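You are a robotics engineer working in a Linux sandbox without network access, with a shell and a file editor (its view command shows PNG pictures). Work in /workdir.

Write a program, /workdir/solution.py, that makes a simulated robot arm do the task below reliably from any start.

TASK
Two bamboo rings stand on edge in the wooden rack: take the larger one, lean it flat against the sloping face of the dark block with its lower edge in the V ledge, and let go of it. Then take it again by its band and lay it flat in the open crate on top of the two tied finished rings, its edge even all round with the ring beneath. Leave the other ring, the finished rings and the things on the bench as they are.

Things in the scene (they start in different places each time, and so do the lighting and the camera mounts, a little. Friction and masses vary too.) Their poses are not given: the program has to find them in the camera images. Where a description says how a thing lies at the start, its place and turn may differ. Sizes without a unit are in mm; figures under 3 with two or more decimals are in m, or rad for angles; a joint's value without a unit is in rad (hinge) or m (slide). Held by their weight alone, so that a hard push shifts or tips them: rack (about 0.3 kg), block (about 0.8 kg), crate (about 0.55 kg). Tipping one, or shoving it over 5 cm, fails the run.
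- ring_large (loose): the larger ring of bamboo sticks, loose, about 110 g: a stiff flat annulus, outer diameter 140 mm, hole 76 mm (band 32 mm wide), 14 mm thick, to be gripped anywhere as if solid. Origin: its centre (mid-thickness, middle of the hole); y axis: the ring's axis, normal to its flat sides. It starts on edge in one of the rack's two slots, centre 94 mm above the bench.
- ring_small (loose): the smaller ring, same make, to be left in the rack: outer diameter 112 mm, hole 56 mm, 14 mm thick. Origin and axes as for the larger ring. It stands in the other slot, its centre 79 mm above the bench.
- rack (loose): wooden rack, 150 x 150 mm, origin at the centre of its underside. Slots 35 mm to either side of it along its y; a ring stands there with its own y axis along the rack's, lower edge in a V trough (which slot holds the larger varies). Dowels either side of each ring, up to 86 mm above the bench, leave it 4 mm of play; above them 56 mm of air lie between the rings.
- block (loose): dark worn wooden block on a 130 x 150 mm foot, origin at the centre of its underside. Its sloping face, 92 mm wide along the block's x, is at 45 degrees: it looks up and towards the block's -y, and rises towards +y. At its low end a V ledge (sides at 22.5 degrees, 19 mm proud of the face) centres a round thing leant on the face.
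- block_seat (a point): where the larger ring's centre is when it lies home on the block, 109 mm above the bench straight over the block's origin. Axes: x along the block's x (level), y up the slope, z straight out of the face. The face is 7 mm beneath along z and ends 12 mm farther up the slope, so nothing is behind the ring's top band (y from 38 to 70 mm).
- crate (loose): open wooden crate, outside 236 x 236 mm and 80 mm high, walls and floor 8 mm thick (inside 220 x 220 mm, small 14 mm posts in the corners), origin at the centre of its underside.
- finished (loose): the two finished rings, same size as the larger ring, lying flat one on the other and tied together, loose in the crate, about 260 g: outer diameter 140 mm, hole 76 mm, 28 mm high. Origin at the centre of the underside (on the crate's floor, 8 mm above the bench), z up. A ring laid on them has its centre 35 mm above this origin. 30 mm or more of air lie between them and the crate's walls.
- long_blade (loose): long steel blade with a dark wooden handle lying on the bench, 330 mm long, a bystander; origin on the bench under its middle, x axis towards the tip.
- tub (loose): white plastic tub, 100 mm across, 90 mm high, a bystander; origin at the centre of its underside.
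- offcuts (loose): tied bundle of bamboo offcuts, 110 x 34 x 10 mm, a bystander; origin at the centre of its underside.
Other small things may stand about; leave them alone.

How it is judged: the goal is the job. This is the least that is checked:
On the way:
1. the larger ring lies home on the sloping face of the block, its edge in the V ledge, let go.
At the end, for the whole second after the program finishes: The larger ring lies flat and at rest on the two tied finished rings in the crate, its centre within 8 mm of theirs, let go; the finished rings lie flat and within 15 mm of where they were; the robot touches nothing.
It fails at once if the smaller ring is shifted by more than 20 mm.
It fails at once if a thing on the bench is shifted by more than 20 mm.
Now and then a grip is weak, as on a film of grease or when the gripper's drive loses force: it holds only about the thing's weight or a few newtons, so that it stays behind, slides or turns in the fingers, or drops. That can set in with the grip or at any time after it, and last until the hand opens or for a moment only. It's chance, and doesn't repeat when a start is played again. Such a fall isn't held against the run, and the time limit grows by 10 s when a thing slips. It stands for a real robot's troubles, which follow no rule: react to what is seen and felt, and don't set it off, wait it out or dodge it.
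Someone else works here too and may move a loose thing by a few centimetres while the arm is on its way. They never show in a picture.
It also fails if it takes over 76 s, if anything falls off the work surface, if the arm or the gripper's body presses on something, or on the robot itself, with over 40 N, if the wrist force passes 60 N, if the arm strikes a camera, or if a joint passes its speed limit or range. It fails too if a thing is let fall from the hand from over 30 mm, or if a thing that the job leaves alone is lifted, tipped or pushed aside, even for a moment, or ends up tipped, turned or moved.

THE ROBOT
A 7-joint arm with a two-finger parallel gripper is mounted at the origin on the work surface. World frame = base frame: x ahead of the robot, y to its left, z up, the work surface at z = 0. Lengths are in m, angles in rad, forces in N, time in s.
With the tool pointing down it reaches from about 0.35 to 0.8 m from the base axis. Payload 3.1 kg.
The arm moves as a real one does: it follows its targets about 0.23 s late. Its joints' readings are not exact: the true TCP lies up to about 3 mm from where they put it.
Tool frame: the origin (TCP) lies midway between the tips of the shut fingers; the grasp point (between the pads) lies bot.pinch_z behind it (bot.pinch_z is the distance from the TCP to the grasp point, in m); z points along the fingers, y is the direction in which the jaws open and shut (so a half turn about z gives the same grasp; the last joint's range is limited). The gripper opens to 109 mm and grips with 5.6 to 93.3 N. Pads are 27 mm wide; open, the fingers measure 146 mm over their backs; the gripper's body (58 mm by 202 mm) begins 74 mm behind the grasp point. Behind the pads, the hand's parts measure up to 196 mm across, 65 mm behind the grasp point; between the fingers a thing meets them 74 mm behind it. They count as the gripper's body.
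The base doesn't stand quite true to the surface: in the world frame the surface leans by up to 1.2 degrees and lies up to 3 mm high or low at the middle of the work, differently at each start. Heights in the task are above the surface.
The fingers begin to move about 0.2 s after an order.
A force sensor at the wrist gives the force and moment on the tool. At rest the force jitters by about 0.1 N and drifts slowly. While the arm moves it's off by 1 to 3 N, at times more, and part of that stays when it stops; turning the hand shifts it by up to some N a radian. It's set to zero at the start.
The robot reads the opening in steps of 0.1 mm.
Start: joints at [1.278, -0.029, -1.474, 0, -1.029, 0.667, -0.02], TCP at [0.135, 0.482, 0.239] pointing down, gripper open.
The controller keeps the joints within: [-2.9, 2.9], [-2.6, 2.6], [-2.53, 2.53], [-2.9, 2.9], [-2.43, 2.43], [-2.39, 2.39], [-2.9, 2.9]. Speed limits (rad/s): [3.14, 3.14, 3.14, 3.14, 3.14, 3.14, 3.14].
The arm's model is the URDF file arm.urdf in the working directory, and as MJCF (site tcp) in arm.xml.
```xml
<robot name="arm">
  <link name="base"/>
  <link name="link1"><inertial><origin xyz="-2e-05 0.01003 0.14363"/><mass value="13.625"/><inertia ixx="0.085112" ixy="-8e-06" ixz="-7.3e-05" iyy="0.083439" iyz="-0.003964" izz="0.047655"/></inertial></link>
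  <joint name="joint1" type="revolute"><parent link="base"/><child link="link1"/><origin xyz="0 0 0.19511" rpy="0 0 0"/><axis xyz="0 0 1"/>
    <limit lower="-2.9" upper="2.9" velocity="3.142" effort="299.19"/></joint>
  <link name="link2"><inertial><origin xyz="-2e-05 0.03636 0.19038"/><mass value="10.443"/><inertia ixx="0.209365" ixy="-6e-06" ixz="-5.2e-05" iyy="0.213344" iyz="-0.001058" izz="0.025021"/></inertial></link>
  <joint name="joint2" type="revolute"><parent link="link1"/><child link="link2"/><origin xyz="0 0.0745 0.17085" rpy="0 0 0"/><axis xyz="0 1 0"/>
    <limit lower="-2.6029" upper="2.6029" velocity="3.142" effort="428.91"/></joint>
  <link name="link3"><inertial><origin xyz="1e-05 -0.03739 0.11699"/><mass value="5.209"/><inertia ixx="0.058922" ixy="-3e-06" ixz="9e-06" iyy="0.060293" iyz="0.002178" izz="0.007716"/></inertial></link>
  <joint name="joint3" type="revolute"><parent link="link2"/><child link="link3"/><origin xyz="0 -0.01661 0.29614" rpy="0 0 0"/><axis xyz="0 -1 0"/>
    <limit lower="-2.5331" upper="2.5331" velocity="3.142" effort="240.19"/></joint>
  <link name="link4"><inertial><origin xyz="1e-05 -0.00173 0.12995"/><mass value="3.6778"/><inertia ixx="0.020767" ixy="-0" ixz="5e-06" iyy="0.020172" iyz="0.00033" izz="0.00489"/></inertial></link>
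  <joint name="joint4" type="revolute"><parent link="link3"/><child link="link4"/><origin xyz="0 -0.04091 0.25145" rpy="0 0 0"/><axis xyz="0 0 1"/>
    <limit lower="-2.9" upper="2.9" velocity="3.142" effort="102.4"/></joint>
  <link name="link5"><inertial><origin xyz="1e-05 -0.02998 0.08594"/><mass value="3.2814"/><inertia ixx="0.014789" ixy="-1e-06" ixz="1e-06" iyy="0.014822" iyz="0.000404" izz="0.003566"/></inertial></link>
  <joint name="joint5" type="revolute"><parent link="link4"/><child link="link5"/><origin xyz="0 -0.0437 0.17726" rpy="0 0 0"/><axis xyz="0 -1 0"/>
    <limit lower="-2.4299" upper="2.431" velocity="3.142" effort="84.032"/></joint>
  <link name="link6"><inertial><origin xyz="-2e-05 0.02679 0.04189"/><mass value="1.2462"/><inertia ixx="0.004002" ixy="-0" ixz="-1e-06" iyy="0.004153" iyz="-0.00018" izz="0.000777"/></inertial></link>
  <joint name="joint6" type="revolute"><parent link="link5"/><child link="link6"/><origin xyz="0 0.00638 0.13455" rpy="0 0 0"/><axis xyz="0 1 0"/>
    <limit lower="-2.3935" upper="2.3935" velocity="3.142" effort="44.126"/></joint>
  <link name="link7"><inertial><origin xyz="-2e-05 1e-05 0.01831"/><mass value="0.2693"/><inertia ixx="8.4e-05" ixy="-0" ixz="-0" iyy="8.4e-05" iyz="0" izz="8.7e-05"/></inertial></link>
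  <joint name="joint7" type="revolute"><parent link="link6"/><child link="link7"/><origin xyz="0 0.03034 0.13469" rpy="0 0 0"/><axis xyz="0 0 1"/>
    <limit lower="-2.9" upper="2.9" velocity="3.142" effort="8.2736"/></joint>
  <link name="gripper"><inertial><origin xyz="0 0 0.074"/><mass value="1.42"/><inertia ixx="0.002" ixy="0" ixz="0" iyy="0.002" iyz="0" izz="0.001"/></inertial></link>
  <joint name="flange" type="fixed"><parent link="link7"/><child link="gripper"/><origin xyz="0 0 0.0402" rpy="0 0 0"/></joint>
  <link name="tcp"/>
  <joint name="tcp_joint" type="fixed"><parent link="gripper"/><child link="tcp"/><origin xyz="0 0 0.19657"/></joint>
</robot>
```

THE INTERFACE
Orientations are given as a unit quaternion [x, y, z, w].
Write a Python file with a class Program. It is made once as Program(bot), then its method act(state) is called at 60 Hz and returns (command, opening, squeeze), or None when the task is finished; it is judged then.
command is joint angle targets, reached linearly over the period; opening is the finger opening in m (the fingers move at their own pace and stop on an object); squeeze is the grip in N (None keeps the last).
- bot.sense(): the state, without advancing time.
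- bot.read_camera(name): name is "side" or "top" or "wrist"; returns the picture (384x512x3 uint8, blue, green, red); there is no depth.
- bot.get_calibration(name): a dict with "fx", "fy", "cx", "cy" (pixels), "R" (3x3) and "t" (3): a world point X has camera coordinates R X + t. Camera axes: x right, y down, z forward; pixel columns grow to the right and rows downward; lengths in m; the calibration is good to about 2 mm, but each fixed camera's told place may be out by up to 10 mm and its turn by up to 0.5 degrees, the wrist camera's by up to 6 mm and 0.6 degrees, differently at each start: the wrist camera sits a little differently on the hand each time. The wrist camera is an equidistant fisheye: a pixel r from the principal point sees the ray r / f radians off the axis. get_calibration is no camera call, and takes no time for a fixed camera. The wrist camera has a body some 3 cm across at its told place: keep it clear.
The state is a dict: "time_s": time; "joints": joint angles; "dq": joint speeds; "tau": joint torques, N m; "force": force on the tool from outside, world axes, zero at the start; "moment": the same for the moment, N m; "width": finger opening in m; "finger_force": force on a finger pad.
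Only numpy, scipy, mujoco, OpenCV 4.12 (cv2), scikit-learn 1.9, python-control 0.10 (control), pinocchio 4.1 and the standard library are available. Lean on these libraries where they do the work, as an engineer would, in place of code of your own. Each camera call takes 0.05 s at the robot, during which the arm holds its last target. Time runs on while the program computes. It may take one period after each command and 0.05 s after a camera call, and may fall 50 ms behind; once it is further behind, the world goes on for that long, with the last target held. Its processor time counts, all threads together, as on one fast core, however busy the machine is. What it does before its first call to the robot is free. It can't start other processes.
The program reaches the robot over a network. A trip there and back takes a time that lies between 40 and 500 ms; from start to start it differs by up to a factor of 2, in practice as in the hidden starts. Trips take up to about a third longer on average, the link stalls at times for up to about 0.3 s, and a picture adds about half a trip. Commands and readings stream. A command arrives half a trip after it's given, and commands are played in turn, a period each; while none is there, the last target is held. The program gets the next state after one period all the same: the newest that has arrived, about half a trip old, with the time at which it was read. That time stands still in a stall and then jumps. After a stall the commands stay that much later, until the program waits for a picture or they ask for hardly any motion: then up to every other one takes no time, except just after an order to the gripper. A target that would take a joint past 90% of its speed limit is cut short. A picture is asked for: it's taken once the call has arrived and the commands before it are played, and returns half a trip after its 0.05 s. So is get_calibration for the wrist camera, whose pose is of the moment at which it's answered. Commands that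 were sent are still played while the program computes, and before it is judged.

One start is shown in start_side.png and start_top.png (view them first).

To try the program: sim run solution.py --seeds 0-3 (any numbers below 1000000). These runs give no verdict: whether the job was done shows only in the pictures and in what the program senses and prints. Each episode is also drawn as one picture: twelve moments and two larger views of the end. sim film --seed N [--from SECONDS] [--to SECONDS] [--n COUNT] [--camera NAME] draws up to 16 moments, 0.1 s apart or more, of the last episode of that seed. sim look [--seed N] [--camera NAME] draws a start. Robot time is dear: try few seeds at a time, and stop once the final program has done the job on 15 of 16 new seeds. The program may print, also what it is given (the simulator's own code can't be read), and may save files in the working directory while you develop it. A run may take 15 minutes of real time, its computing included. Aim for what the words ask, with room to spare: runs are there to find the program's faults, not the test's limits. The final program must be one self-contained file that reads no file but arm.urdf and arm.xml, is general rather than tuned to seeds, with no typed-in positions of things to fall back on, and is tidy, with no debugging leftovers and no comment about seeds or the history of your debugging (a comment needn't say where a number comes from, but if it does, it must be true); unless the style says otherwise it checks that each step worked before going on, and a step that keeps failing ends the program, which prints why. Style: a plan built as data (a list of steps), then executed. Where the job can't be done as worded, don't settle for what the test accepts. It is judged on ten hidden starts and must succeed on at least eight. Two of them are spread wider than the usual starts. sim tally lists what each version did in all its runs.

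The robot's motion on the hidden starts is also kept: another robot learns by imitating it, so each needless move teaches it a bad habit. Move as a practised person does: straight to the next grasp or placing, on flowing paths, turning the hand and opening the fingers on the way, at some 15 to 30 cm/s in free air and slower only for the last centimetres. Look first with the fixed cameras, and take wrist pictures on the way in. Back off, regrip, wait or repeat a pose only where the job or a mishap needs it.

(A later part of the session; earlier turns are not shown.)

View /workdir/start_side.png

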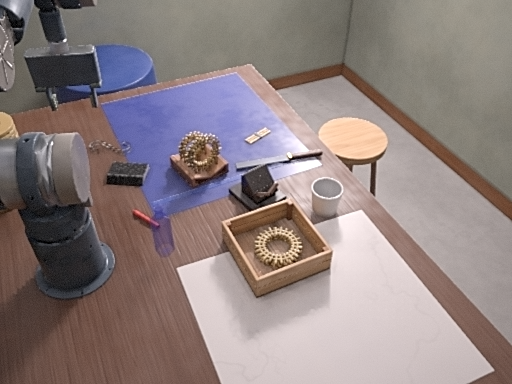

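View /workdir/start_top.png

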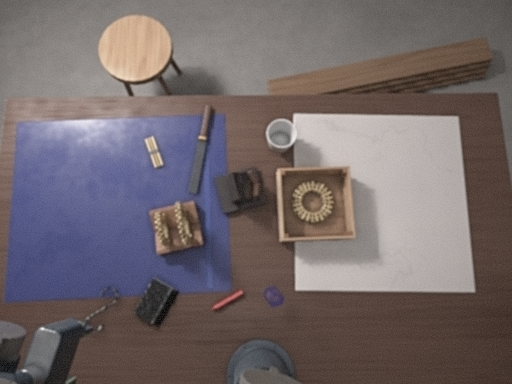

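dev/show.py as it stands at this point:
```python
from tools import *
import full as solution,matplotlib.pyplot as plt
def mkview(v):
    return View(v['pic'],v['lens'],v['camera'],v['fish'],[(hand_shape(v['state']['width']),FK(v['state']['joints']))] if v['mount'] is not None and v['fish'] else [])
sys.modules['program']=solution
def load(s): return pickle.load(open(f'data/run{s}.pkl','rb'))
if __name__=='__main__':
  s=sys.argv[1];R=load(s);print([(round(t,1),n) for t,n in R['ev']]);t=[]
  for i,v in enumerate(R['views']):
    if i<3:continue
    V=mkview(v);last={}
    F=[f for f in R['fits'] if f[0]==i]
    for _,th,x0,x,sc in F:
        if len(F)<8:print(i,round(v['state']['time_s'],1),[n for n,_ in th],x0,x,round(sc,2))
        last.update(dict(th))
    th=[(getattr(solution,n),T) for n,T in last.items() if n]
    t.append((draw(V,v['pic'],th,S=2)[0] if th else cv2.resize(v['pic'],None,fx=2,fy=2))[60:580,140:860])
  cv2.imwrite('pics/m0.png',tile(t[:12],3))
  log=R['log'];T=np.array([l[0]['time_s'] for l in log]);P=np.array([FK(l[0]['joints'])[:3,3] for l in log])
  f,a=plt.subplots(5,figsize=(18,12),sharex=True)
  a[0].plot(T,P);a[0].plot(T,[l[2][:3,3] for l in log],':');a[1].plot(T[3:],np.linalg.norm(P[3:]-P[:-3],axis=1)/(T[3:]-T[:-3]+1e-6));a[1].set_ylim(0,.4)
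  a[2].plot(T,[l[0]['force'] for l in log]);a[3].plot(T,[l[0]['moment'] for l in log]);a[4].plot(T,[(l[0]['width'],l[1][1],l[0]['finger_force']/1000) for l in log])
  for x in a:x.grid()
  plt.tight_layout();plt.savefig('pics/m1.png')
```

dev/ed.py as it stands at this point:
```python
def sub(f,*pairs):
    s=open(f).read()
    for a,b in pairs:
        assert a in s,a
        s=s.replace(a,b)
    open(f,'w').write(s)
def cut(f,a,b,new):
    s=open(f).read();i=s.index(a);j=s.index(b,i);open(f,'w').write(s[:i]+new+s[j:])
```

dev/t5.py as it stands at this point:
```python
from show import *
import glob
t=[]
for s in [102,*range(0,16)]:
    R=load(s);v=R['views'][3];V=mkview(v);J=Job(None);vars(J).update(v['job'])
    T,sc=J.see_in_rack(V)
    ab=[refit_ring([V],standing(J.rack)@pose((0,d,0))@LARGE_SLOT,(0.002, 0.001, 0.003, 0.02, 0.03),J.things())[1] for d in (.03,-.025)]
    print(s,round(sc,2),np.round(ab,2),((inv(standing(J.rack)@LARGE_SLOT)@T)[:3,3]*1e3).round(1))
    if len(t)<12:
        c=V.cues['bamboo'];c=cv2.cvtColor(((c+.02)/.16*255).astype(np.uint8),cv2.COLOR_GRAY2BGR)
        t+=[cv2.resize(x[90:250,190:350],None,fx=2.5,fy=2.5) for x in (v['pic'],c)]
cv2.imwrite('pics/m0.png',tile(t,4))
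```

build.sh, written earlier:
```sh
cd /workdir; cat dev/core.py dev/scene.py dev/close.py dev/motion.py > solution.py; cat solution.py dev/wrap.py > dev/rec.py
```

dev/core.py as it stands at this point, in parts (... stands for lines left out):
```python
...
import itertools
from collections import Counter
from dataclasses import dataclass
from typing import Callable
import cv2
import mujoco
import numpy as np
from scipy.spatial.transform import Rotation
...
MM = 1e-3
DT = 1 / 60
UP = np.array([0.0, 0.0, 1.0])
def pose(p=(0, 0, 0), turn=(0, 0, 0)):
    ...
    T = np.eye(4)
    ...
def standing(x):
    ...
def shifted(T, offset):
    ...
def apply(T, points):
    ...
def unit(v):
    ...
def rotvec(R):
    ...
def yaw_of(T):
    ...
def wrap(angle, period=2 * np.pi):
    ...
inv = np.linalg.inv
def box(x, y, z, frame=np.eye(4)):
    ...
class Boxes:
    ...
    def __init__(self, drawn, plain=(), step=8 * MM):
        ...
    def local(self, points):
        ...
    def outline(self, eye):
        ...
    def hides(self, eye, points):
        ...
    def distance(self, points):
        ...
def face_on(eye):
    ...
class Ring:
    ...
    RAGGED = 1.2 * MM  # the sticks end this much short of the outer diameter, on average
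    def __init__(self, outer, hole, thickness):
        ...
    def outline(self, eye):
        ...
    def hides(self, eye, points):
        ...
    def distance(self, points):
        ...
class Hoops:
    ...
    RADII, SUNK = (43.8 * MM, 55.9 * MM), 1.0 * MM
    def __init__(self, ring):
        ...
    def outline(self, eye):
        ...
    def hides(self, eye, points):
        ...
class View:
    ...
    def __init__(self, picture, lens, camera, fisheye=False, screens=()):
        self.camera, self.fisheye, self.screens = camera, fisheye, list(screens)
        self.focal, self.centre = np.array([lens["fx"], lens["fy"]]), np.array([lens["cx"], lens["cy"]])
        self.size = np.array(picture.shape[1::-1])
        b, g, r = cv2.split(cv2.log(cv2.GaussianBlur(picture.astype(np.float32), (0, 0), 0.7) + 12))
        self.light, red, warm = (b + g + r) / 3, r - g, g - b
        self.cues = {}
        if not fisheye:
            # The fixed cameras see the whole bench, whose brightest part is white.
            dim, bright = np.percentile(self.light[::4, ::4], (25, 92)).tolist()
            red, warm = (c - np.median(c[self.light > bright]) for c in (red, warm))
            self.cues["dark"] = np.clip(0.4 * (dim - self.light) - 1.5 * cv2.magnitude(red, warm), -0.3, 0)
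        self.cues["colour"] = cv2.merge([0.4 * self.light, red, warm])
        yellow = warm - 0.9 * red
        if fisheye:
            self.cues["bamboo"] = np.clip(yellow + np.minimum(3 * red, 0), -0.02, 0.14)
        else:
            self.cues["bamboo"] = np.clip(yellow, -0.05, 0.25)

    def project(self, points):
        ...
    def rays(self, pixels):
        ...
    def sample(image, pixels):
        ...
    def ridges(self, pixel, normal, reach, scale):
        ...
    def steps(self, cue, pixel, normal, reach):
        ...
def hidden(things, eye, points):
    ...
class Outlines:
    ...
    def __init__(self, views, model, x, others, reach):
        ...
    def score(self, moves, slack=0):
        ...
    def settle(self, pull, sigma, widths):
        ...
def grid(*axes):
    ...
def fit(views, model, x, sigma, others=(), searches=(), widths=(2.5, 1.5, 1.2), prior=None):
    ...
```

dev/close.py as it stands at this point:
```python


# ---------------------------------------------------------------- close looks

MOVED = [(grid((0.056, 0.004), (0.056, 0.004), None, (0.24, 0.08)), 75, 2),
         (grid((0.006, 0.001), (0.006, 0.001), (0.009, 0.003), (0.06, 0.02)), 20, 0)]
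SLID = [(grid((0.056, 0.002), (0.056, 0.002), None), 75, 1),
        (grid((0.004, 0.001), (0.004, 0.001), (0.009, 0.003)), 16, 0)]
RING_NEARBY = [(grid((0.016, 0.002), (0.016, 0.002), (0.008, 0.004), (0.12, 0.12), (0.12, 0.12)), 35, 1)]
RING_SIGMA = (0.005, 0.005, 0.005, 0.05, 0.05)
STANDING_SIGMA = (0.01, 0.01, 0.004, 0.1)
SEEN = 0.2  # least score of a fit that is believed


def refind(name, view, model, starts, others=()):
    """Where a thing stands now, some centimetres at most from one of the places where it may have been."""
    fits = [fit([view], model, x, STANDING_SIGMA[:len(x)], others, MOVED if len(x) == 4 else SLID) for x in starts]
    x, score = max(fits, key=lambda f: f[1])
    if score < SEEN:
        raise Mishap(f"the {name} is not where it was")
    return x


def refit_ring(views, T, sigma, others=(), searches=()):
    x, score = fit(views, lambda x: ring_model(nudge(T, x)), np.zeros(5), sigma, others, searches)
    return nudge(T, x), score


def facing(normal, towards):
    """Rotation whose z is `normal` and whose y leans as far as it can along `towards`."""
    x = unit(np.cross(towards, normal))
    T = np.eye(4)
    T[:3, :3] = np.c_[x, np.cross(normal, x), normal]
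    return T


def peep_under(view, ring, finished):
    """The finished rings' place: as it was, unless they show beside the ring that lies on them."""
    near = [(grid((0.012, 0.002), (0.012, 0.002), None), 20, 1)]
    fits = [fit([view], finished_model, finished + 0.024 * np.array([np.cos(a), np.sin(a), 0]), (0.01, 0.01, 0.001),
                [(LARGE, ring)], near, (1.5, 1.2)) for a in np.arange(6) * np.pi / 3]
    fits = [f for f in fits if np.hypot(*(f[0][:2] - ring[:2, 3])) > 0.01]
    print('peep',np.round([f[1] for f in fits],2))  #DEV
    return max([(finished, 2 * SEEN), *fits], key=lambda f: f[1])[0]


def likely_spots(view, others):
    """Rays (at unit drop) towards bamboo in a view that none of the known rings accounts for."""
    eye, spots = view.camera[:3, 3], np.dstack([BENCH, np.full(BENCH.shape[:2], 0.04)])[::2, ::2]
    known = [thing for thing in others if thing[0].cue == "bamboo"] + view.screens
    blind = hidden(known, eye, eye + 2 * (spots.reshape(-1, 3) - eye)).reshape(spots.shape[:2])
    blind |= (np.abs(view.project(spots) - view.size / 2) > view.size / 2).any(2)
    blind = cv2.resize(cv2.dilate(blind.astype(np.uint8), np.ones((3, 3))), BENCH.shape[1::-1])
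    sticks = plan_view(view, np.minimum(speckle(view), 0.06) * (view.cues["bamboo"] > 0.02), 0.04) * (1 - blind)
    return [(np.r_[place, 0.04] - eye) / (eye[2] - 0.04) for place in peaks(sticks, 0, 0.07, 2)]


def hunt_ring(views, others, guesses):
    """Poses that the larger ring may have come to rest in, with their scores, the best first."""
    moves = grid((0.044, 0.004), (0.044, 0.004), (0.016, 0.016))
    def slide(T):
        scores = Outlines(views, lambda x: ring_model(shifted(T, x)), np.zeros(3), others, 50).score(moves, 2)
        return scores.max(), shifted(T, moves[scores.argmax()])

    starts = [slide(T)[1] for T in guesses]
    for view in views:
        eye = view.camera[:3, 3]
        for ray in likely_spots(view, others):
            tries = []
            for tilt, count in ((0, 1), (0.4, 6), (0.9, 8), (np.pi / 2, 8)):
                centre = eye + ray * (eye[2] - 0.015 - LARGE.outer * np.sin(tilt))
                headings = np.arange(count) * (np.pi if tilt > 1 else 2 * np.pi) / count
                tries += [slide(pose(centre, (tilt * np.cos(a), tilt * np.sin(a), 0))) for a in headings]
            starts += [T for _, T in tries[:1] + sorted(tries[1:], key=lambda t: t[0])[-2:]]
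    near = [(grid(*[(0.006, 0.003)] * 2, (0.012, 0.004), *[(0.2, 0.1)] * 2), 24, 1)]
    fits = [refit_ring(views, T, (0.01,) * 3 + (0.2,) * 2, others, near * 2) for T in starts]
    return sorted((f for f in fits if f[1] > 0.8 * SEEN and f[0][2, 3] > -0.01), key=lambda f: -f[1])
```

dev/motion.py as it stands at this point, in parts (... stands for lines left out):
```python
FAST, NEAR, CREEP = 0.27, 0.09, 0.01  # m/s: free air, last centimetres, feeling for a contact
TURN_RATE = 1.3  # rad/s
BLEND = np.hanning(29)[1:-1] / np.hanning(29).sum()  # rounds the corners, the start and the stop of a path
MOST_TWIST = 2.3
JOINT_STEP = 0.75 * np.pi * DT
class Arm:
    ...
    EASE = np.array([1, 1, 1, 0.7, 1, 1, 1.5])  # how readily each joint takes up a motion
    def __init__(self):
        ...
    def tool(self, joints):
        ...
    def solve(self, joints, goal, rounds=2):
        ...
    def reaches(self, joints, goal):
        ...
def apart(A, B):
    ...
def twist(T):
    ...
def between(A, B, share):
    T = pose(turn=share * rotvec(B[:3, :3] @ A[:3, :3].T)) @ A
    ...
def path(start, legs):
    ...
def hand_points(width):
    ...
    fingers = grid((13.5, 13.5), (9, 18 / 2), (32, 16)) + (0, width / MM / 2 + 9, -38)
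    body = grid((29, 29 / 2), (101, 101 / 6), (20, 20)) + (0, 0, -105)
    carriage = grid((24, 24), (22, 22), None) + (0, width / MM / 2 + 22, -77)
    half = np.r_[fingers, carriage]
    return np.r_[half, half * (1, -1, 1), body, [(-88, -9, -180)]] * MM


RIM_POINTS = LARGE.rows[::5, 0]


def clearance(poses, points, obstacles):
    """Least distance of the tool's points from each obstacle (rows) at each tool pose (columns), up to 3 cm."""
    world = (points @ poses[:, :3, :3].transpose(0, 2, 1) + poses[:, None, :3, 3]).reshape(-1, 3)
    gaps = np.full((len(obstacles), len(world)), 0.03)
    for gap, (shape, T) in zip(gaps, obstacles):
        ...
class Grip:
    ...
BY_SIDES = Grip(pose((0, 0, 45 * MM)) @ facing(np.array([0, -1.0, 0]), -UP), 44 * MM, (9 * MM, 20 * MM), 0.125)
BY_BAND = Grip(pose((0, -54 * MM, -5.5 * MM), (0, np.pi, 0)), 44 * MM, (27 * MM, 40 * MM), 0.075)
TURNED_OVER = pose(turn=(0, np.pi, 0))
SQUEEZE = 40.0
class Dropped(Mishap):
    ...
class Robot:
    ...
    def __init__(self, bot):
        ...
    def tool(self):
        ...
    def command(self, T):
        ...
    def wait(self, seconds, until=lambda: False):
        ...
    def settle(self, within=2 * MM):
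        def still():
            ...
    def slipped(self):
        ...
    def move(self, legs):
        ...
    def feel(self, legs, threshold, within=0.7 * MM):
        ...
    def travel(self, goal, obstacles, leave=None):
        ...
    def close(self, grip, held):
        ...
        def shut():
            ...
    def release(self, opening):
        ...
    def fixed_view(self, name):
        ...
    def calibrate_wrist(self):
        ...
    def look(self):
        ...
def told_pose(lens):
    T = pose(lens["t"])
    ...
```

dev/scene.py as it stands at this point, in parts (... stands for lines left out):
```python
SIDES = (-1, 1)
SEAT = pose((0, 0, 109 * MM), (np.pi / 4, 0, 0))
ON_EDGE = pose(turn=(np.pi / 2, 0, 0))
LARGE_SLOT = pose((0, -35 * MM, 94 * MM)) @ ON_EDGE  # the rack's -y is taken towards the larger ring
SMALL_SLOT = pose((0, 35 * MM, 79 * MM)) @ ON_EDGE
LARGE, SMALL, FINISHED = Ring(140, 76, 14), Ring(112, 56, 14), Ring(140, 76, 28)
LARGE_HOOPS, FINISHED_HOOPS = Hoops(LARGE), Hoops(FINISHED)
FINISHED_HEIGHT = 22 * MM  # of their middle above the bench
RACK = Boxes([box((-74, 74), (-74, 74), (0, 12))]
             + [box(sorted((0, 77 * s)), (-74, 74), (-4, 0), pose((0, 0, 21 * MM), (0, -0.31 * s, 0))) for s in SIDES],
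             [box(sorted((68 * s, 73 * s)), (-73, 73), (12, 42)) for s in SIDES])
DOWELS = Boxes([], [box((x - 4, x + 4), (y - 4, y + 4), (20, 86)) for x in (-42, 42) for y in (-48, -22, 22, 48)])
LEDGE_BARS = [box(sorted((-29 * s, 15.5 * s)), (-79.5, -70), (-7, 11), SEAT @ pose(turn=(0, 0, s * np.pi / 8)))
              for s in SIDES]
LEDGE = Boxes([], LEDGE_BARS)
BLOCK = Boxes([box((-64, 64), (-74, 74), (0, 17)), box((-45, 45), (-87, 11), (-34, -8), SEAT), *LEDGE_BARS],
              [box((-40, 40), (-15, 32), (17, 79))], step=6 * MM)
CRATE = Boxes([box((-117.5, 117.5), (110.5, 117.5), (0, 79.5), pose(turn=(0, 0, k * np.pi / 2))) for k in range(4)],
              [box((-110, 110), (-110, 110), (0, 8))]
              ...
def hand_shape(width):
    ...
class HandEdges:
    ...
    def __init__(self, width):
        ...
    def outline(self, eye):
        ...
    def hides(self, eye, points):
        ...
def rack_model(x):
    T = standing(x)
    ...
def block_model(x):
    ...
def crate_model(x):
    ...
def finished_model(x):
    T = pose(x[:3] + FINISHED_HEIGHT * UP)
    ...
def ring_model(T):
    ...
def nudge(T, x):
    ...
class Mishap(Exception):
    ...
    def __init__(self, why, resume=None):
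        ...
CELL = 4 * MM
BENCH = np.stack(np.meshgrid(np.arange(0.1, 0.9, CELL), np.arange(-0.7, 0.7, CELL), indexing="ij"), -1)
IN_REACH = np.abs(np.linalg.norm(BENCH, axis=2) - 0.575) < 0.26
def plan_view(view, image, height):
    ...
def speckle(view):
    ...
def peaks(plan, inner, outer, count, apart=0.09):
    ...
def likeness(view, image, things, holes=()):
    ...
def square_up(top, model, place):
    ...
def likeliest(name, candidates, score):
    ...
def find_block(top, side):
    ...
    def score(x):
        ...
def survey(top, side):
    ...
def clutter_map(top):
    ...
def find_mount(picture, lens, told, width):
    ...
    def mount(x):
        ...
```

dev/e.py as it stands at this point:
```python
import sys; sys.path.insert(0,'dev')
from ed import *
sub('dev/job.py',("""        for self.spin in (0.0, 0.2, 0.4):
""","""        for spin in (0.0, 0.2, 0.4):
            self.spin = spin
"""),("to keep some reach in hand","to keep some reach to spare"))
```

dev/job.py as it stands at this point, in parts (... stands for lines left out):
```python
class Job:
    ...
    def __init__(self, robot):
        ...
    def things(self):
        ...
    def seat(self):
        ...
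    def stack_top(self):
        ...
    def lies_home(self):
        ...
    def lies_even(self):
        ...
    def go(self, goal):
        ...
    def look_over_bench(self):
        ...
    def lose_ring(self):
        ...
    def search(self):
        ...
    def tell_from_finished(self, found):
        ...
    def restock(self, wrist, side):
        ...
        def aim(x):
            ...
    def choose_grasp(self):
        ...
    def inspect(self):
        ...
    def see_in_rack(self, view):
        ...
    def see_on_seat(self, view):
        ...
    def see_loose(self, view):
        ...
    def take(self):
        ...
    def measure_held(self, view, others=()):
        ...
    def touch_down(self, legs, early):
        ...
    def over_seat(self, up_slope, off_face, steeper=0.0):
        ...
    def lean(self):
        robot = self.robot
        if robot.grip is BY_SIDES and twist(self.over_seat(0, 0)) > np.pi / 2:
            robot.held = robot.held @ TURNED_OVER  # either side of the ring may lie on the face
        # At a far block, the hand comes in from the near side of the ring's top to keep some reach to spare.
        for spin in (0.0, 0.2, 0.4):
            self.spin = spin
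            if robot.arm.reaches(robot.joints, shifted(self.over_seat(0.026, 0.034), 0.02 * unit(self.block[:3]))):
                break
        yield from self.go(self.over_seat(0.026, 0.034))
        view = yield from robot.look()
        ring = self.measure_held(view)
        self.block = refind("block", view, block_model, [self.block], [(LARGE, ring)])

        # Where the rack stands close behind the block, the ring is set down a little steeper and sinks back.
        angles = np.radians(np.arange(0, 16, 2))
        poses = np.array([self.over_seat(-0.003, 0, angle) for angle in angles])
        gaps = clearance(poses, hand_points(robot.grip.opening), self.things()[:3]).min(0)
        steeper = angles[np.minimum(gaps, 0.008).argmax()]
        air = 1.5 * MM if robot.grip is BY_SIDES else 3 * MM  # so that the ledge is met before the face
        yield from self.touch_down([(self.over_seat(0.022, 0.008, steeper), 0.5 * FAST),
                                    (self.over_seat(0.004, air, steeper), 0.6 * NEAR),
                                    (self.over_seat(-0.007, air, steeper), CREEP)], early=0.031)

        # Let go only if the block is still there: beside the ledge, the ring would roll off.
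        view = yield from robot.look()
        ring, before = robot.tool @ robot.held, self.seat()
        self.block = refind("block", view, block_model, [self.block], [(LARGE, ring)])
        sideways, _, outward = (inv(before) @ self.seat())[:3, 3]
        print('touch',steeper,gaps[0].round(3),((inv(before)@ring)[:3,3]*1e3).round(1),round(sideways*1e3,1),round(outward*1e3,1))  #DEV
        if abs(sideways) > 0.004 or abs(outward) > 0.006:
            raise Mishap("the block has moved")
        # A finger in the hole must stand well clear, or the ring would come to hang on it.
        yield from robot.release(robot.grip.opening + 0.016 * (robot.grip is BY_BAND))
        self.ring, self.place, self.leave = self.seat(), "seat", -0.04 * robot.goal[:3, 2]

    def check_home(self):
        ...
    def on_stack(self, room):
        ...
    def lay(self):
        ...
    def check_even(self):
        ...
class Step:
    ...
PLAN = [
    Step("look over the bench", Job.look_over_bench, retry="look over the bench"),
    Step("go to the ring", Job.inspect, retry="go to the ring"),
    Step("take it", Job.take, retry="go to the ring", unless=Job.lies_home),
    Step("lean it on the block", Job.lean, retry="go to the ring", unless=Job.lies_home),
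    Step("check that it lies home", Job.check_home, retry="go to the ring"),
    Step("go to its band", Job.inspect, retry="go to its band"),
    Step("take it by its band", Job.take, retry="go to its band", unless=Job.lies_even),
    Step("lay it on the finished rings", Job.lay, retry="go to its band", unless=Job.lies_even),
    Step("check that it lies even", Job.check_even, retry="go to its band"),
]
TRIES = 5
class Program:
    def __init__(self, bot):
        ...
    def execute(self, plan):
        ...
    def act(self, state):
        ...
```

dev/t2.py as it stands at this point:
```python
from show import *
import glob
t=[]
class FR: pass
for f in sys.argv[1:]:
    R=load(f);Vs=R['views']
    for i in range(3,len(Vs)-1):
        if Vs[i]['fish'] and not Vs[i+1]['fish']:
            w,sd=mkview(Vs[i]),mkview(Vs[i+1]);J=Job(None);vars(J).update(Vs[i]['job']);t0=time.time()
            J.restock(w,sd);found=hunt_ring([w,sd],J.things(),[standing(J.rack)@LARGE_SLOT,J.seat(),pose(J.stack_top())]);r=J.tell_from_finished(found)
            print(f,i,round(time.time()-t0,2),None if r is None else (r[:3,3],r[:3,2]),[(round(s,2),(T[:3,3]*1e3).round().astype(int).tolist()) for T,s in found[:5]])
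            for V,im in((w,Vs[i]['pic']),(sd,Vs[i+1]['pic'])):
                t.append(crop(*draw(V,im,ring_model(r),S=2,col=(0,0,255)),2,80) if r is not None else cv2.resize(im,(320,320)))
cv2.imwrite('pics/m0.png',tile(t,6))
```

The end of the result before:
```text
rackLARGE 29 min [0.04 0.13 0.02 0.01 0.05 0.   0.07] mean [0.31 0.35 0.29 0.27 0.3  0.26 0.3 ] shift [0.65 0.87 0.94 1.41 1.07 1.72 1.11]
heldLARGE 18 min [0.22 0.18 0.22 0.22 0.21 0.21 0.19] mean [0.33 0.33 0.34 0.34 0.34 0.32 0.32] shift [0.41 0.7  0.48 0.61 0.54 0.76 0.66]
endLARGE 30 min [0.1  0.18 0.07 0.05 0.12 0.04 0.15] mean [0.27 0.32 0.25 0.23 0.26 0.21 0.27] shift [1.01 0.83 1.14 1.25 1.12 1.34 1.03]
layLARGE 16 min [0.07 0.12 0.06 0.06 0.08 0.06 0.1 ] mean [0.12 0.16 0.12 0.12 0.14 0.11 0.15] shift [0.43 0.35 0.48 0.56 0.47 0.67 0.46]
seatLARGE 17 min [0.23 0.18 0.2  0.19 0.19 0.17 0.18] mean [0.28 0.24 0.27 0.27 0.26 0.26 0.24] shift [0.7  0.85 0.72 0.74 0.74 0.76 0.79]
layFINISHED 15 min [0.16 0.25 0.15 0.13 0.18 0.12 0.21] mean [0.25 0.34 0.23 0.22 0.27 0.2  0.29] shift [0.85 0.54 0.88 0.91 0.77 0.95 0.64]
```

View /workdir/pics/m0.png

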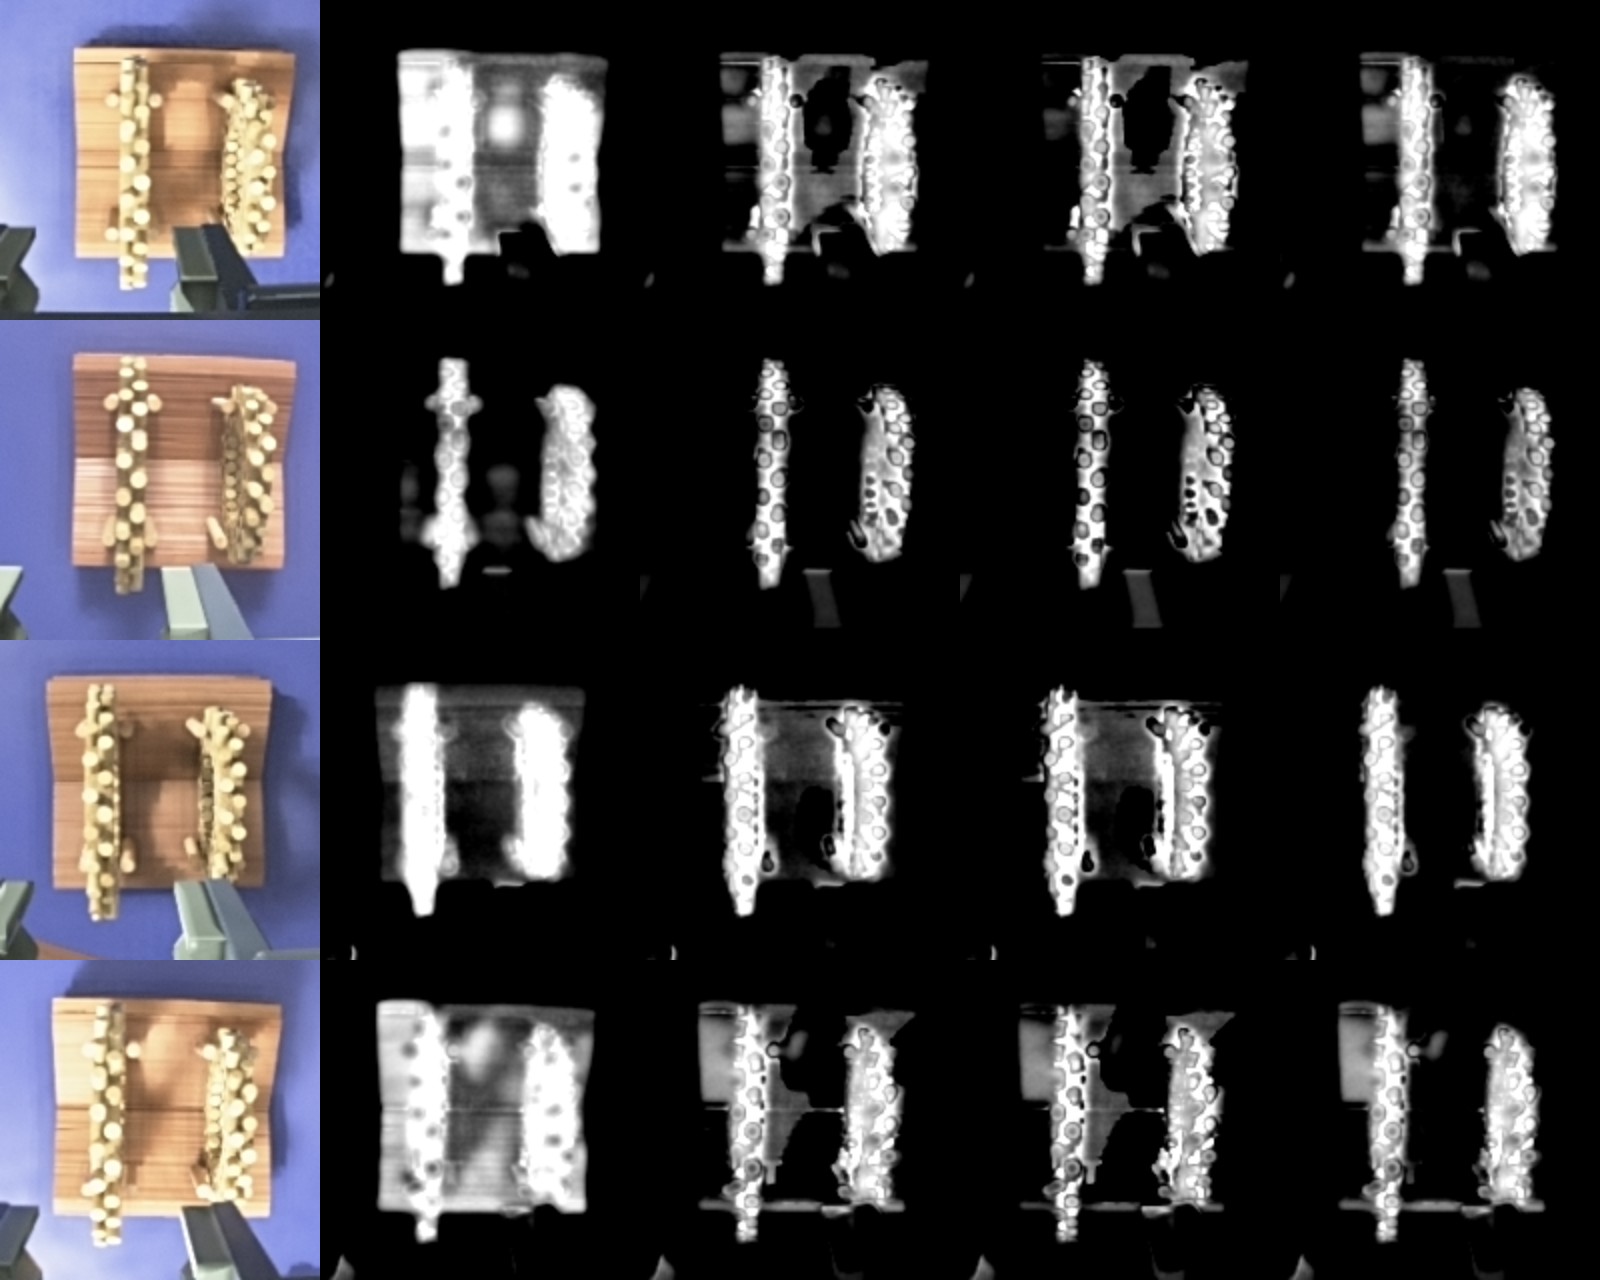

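```bash
cd /workdir; cat > dev/t6.py <<'E'
from show import *
def cue(pic,k,hi,lo):
    P=cv2.GaussianBlur(pic.astype(np.float32),(0,0),.7);b,g,r=cv2.split(np.log(P+12));red,warm=r-g,g-b
    return np.clip(warm-k*red+np.minimum(3*red,0),lo,hi).astype(np.float32)
var=[(.9,.14,-.02),(1.1,.14,-.02),(1.2,.14,-.02),(1.4,.14,-.02),(1.2,.14,-.05),(1.4,.12,-.06),(1.2,.18,-.04),(1.4,.14,-.04)]
res={}
class Rb: pass
for s in [102,*range(0,16)]:
    R=load(s)
    for i,v in enumerate(R['views']):
        if i<3 or not v['fish'] or (s==102 and i>3):continue
        F=[f for f in R['fits'] if f[0]==i]
        names=[[n for n,_ in f[1]] for f in F]
        if not F or (i+1<len(R['views']) and not R['views'][i+1]['fish']):continue
        V=mkview(v)
        kind='rack' if 'RACK' in names[0] else 'seat' if names[0][:2]==['BLOCK','LARGE'] else 'held' if v['held'] is not None and ['BLOCK'] in names and len(F)>1 else 'lay' if v['held'] is not None and ['CRATE'] in names else 'loose' if v['held'] is None else None
        if not kind:continue
        rows=[]
        for k in var:
            V.cues['bamboo']=cue(v['pic'],*k);J=Job(None);vars(J).update(v['job'])
            L=[f for f in F if f[1][0][0]=='LARGE'];T0=max(L,key=lambda f:f[4])[1][0][1]
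            try:
              if kind=='rack':T,sc=J.see_in_rack(V)
              elif kind=='seat':T,sc=J.see_on_seat(V)
              elif kind=='loose':T,sc=refit_ring([V],T0,RING_SIGMA,J.things(),RING_NEARBY)
              elif kind=='held':T,sc=refit_ring([V],T0,(0.003, 0.0005, 0.0005, 0.005, 0.005),(),[(grid((0.04, 0.002), None, None, None, None), 60, 1)])
              else:
                x,sc=fit([V],finished_model,J.finished,STANDING_SIGMA[:3],[(LARGE,T0)],SLID);T=pose(x)
            except Mishap: T,sc=np.eye(4),0
            rows.append(np.r_[sc,T[:3,3]*1e3])
        rows=np.array(rows);res.setdefault(kind,[]).append(np.c_[rows[:,0],np.linalg.norm(rows[:,1:]-rows[0,1:],axis=1)])
np.set_printoptions(precision=2)
for k,r in res.items():
    r=np.array(r);print(k,len(r),'\n min',r[...,0].min(0),'\n mean',r[...,0].mean(0),'\n shift',r[...,1].mean(0),r[...,1].max(0))
E
python dev/t6.py; python dev/t2.py 102
```

```text
rack 20 
 min [0.18 0.23 0.26 0.25 0.3  0.34 0.31 0.31] 
 mean [0.34 0.39 0.39 0.38 0.43 0.45 0.42 0.42] 
 shift [0.   5.2  6.14 6.9  5.4  6.25 5.82 6.69] [ 0.   68.2  68.64 69.5  68.51 69.02 68.59 69.24]
held 18 
 min [0.23 0.24 0.24 0.17 0.24 0.18 0.24 0.18] 
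 mean [0.35 0.36 0.36 0.34 0.37 0.36 0.37 0.35] 
 shift [0.   0.43 0.75 1.17 0.51 0.73 0.65 0.94] [0.   0.86 1.54 2.06 1.26 1.56 1.45 1.85]
seat 18 
 min [0.46 0.46 0.45 0.44 0.46 0.46 0.46 0.45] 
 mean [0.51 0.51 0.5  0.5  0.51 0.51 0.51 0.5 ] 
 shift [0.   0.03 0.05 0.09 0.05 0.06 0.05 0.06] [0.   0.09 0.16 0.3  0.14 0.15 0.13 0.2 ]
lay 16 
 min [0.54 0.56 0.56 0.55 0.56 0.57 0.56 0.56] 
 mean [0.57 0.58 0.59 0.59 0.59 0.6  0.59 0.59] 
 shift [0.   0.29 0.49 1.07 0.35 0.64 0.48 0.87] [0.   1.12 1.32 1.99 1.22 1.41 1.38 1.73]
loose 23 
 min [0.49 0.46 0.45 0.4  0.48 0.45 0.48 0.43] 
 mean [0.59 0.6  0.6  0.6  0.61 0.61 0.61 0.61] 
 shift [0.   0.18 0.35 0.82 0.34 0.45 0.2  0.37] [0.   2.04 3.93 6.4  5.2  5.66 0.44 0.78]
102 4 1.21 (array([0.6862, 0.4387, 0.0668]), array([ 0.883 , -0.4618,  0.0835])) [(np.float64(0.21), [686, 439, 67]), (np.float64(0.18), [539, 361, 57]), (np.float64(0.18), [528, 410, 103]), (np.float64(0.18), [475, -325, 11]), (np.float64(0.17), [526, 404, 103])]
```

```bash
cd /workdir; cat > dev/e.py <<'E'
import sys; sys.path.insert(0,'dev')
from ed import *
sub('dev/core.py',("""        yellow = warm - 0.9 * red
        if fisheye:
            self.cues["bamboo"] = np.clip(yellow + np.minimum(3 * red, 0), -0.02, 0.14)
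        else:
            self.cues["bamboo"] = np.clip(yellow, -0.05, 0.25)
""","""        # Bamboo is yellower than the wood of the rack and crate, and not green like the pads.
        if fisheye:
            self.cues["bamboo"] = np.clip(warm - 1.2 * red + np.minimum(3 * red, 0), -0.04, 0.18)
        else:
            self.cues["bamboo"] = np.clip(warm - 0.9 * red, -0.05, 0.25)
"""))
E
python dev/e.py; sh dev/build.sh; cat > dev/t5.py <<'E'
from show import *
for s in [102,*range(0,16)]:
  R=load(s)
  for i,v in enumerate(R['views']):
    F=[f for f in R['fits'] if f[0]==i]
    if i<3 or not v['fish'] or not F or F[0][1][0][0]!='RACK' or len(F)>4:continue
    V=mkview(v);J=Job(None);vars(J).update(v['job']);r0=J.rack
    f=[fit([V],rack_model,x,STANDING_SIGMA,(),MOVED) for x in (r0,r0+(0,0,0,np.pi))]
    T,sc=J.see_in_rack(V)
    print(s,i,[round(a[1],2) for a in f],round(sc,2),((T-F[-1][1][0][1])[:3,3]*1e3).round(1),[round(a[4],2) for a in F])
E
python dev/t5.py; python dev/t2.py 102 10 11 12 13 14 15 2
```

```text
102 3 [np.float64(0.48), np.float64(0.38)] 0.31 [-0.1  1.4 -3.3] [np.float64(0.41), np.float64(0.31), np.float64(0.18)]
0 3 [np.float64(0.53), np.float64(0.45)] 0.45 [-0.7  0.3  0.3] [np.float64(0.49), np.float64(0.38)]
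0 4 [np.float64(0.53), np.float64(0.45)] 0.44 [-1.1 -1.2 -0. ] [np.float64(0.49), np.float64(0.39)]
1 3 [np.float64(0.48), np.float64(0.39)] 0.36 [-0.2  0.3 -0.1] [np.float64(0.49), np.float64(0.35)]
2 3 [np.float64(0.51), np.float64(0.42)] 0.44 [-0.8  0.7 -2.9] [np.float64(0.43), np.float64(0.37), np.float64(0.31)]
3 3 [np.float64(0.52), np.float64(0.42)] 0.4 [-0.9 -0.2 -5. ] [np.float64(0.45), np.float64(0.3)]
4 3 [np.float64(0.49), np.float64(0.39)] 0.43 [-0.1  0.4 -2.4] [np.float64(0.48), np.float64(0.39)]
5 3 [np.float64(0.52), np.float64(0.4)] 0.45 [-0.4  0.3 -1.9] [np.float64(0.44), np.float64(0.37)]
6 3 [np.float64(0.44), np.float64(0.41)] 0.32 [ 0.5  1.8 -0.2] [np.float64(0.37), np.float64(0.24)]
7 3 [np.float64(0.53), np.float64(0.41)] 0.47 [-1.   0.5 -4.8] [np.float64(0.49), np.float64(0.39)]
8 3 [np.float64(0.52), np.float64(0.39)] 0.42 [-0.7  0.1  0.2] [np.float64(0.47), np.float64(0.33)]
9 3 [np.float64(0.5), np.float64(0.43)] 0.41 [-0.7  0.5 -1.1] [np.float64(0.49), np.float64(0.39)]
10 3 [np.float64(0.54), np.float64(0.43)] 0.45 [-0.8  0.6 -1.5] [np.float64(0.5), np.float64(0.38), np.float64(0.37)]
11 3 [np.float64(0.53), np.float64(0.37)] 0.45 [-0.4  0.3 -1.4] [np.float64(0.46), np.float64(0.3), np.float64(0.32)]
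12 3 [np.float64(0.54), np.float64(0.41)] 0.47 [-0.7  0.5 -2.3] [np.float64(0.49), np.float64(0.34), np.float64(0.39)]
13 3 [np.float64(0.54), np.float64(0.45)] 0.44 [-0.7 -0.7 -5. ] [np.float64(0.51), np.float64(0.4), np.float64(0.38)]
13 4 [np.float64(0.53), np.float64(0.45)] 0.43 [-0.5  0.9 -1. ] [np.float64(0.51), np.float64(0.43), np.float64(0.38)]
14 3 [np.float64(0.52), np.float64(0.4)] 0.44 [-0.6  0.1 -1.2] [np.float64(0.5), np.float64(0.36), np.float64(0.4)]
14 4 [np.float64(0.53), np.float64(0.42)] 0.44 [-0.4 -0.3  0.2] [np.float64(0.5), np.float64(0.39), np.float64(0.39)]
15 3 [np.float64(0.48), np.float64(0.4)] 0.4 [-0.   0.7 -2.8] [np.float64(0.48), np.float64(0.38), np.float64(0.37)]
102 4 1.18 (array([0.5253, 0.4027, 0.0568]), array([0.3046, 0.9418, 0.1422])) [(np.float64(0.23), [525, 403, 57]), (np.float64(0.21), [686, 439, 68]), (np.float64(0.19), [522, 396, 95]), (np.float64(0.18), [475, -325, 11]), (np.float64(0.16), [529, 407, 69])]
10 4 1.2 (array([0.6013, 0.2395, 0.0067]), array([ 0.0733, -0.0142,  0.9972])) [(np.float64(0.41), [601, 239, 7]), (np.float64(0.39), [601, 240, 6]), (np.float64(0.39), [601, 239, 6]), (np.float64(0.21), [541, -388, 18])]
11 4 1.52 (array([0.4722, 0.1276, 0.0074]), array([-0.0624,  0.0713,  0.9955])) [(np.float64(0.39), [472, 128, 7]), (np.float64(0.38), [472, 128, 5]), (np.float64(0.38), [471, 128, 3]), (np.float64(0.37), [471, 128, 3]), (np.float64(0.37), [471, 128, 3])]
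12 4 1.48 (array([0.5905, 0.1348, 0.0661]), array([-0.0798, -0.9928, -0.0892])) [(np.float64(0.31), [590, 135, 66]), (np.float64(0.28), [625, -336, 32])]
13 8 1.53 (array([ 0.461 , -0.3018,  0.0461]), array([-0.2094,  0.2213,  0.9525])) [(np.float64(0.38), [461, -302, 46]), (np.float64(0.35), [460, -301, 39]), (np.float64(0.32), [460, -301, 44]), (np.float64(0.29), [503, -342, 27]), (np.float64(0.24), [468, -305, 63])]
14 8 1.65 (array([ 0.5147, -0.1385,  0.0086]), array([0.0514, 0.0238, 0.9984])) [(np.float64(0.4), [576, -360, 33]), (np.float64(0.36), [515, -138, 9]), (np.float64(0.35), [515, -139, 10]), (np.float64(0.34), [515, -139, 10]), (np.float64(0.34), [515, -139, 11])]
15 7 1.6 (array([ 0.4807, -0.1353,  0.01  ]), array([-0.0085,  0.0525,  0.9986])) [(np.float64(0.38), [531, -409, 19]), (np.float64(0.34), [481, -135, 10]), (np.float64(0.34), [481, -135, 10]), (np.float64(0.33), [481, -135, 11]), (np.float64(0.32), [481, -136, 11])]
```

```bash
cd /workdir; cat > dev/t7.py <<'E'
from show import *
for s in [*range(2,16)]:
  R=load(s);Vs=R['views']
  for i,v in enumerate(Vs):
    F=[f for f in R['fits'] if f[0]==i]
    if i>4 and len(F)==1 and F[0][1][0][0]=='BLOCK' and v['held'] is not None and abs(v['held'][2,3]-.045)<.01:
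      u=Vs[i-2];G=[f for f in R['fits'] if f[0]==i-2]
      if not G or G[0][1][0][0]!='RACK':continue
      J=Job(None);vars(J).update(u['job']);T,_=J.see_in_rack(mkview(u));dz=(T[2,3]-v['job']['ring'][2,3])*1e3
      y=(inv(standing(v['job']['block'])@SEAT)@FK(v['state']['joints'])@v['held'])[:3,3]*1e3
      print(s,y.round(1),round(dz,1),round(y[1]+dz,1))
import glob
for s in range(16):
    d=pickle.load(open(f'data/s{s}.pkl','rb'))
    top,side=[View(d[n],d[n+'_cal'],cam(d[n+'_cal'])) for n in('top','side')]
    r=survey(top,side)[0];sticks,wood=speckle(side),side.cues["colour"][..., 1:].sum(2)
    sc=[np.array([likeness(top,top.cues['bamboo'],rack_model(x)[1:]),likeness(side,sticks,rack_model(x)[1:]),likeness(side,wood,rack_model(x))]) for x in(r,r+(0,0,0,np.pi))]
    print(s,sc[0]-sc[1])
E
python dev/t7.py
```

```text
2 [0.7 0.9 6.4] -2.9 -2.0
4 [ 0.9 -2.7  2.4] -2.4 -5.1
5 [0.3 1.6 2.2] -1.9 -0.3
6 [0.9 2.4 2.8] -0.2 2.2
7 [0.7 5.3 3.5] -4.8 0.5
8 [-0.1  4.2  2.1] 0.2 4.4
9 [-0.3 -1.2  2.1] -1.1 -2.3
13 [ 0.4 -0.8  1.4] -1.0 -1.8
14 [-0.2 -5.7  1.1] 0.2 -5.5
15 [ 0.3 -1.3  2. ] -2.8 -4.0
0 [ 0.2063 -0.029   0.1134]
1 [0.0689 0.1083 0.0827]
2 [0.0124 0.0979 0.0818]
3 [0.0179 0.0869 0.0812]
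4 [0.2001 0.1064 0.1222]
5 [0.0305 0.139  0.0991]
6 [0.0436 0.0488 0.089 ]
7 [0.1559 0.0858 0.1143]
8 [0.1937 0.119  0.0641]
9 [0.101  0.042  0.1613]
10 [0.1527 0.07   0.1216]
11 [0.1409 0.0996 0.1048]
12 [0.2203 0.0145 0.123 ]
13 [0.0435 0.1738 0.09  ]
14 [0.0505 0.2318 0.0581]
15 [ 0.1042 -0.0304  0.117 ]
```

```bash
cd /workdir; cat > dev/e.py <<'E'
import sys; sys.path.insert(0,'dev')
from ed import *
sub('dev/close.py',
('''    """Where a thing stands now, some centimetres at most from one of the places where it may have been."""
''','''    """Where a thing stands now, within centimetres of one of the starts. The first start is the likeliest."""
'''),
("    x, score = max(fits, key=lambda f: f[1])\n    if score < SEEN:","    x, score = fits[np.argmax([score - 0.05 * k for k, (_, score) in enumerate(fits)])]\n    if score < SEEN:"),
("def hunt_ring(",'''def can_rest(ring, things):
    """Whether a ring in this pose touches the bench or a thing, and is sunk in neither."""
    rim = apply(ring, RIM_POINTS)
    gap = min(rim[:, 2].min(), *(shape.distance(apply(inv(T), rim)).min() for shape, T in things))
    return -0.015 < gap < 0.025


def hunt_ring('''),
("if f[1] > 0.8 * SEEN and f[0][2, 3] > -0.01)","if f[1] > 0.8 * SEEN and can_rest(f[0], others))"))
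sub('dev/motion.py',("RIM_POINTS = LARGE.rows[::5, 0]\n\n\n",""))
sub('dev/scene.py',("FINISHED_HEIGHT = ","RIM_POINTS = LARGE.rows[::5, 0]\nFINISHED_HEIGHT = "))
sub('dev/job.py',("(self.over_seat(-0.007, air, steeper), CREEP)], early=0.031)","(self.over_seat(-0.01, air, steeper), CREEP)], early=0.034)"))
sub('dev/t2.py',("[(round(s,2),(T[:3,3]*1e3).round().astype(int).tolist()) for T,s in found[:5]])","[(float(round(s,2)),[float(Outlines([V],lambda x:ring_model(T),np.zeros(1),J.things(),10).score(np.zeros((1,1)),1)[0].round(2)) for V in (w,sd)],(T[:3,3]*1e3).round().astype(int).tolist()) for T,s in found[:4]])"))
E
python dev/e.py; sh dev/build.sh;python dev/t2.py 102 10 11 12 13 14 15
```

View /workdir/pics/m0.png

```text
102 4 1.47 (array([0.5253, 0.4027, 0.0568]), array([0.3046, 0.9418, 0.1422])) [(0.23, [0.38, -0.01], [525, 403, 57]), (0.21, [0.27, 0.1], [686, 439, 68]), (0.19, [0.37, 0.0], [522, 396, 95]), (0.18, [0.0, 0.17], [475, -325, 11])]
10 4 1.51 (array([0.6013, 0.2395, 0.0067]), array([ 0.0733, -0.0142,  0.9972])) [(0.41, [0.48, 0.09], [601, 239, 7]), (0.39, [0.47, 0.09], [601, 240, 6]), (0.39, [0.47, 0.09], [601, 239, 6]), (0.21, [0.0, 0.21], [541, -388, 18])]
11 4 1.93 (array([0.4722, 0.1276, 0.0074]), array([-0.0624,  0.0713,  0.9955])) [(0.39, [0.47, 0.1], [472, 128, 7]), (0.38, [0.45, 0.1], [472, 128, 5]), (0.37, [0.45, 0.09], [471, 128, 3]), (0.37, [0.44, 0.09], [471, 128, 3])]
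12 4 1.86 (array([0.5905, 0.1348, 0.0661]), array([-0.0798, -0.9928, -0.0892])) [(0.31, [0.5, 0.13], [590, 135, 66]), (0.28, [0.29, 0.15], [625, -336, 32])]
13 8 1.97 (array([ 0.461 , -0.3018,  0.0461]), array([-0.2094,  0.2213,  0.9525])) [(0.38, [0.42, 0.1], [461, -302, 46]), (0.35, [0.4, 0.12], [460, -301, 39]), (0.32, [0.37, 0.07], [460, -301, 44]), (0.29, [0.32, 0.15], [503, -342, 27])]
14 8 2.03 (array([ 0.5147, -0.1385,  0.0086]), array([0.0514, 0.0238, 0.9984])) [(0.4, [0.42, 0.21], [576, -360, 33]), (0.36, [0.4, 0.18], [515, -138, 9]), (0.35, [0.39, 0.18], [515, -139, 10]), (0.34, [0.38, 0.18], [515, -139, 10])]
15 7 1.92 (array([ 0.4807, -0.1353,  0.01  ]), array([-0.0085,  0.0525,  0.9986])) [(0.38, [0.14, 0.34], [531, -409, 19]), (0.34, [0.35, 0.28], [481, -135, 10]), (0.34, [0.35, 0.29], [481, -135, 10]), (0.33, [0.33, 0.28], [481, -135, 11])]
```

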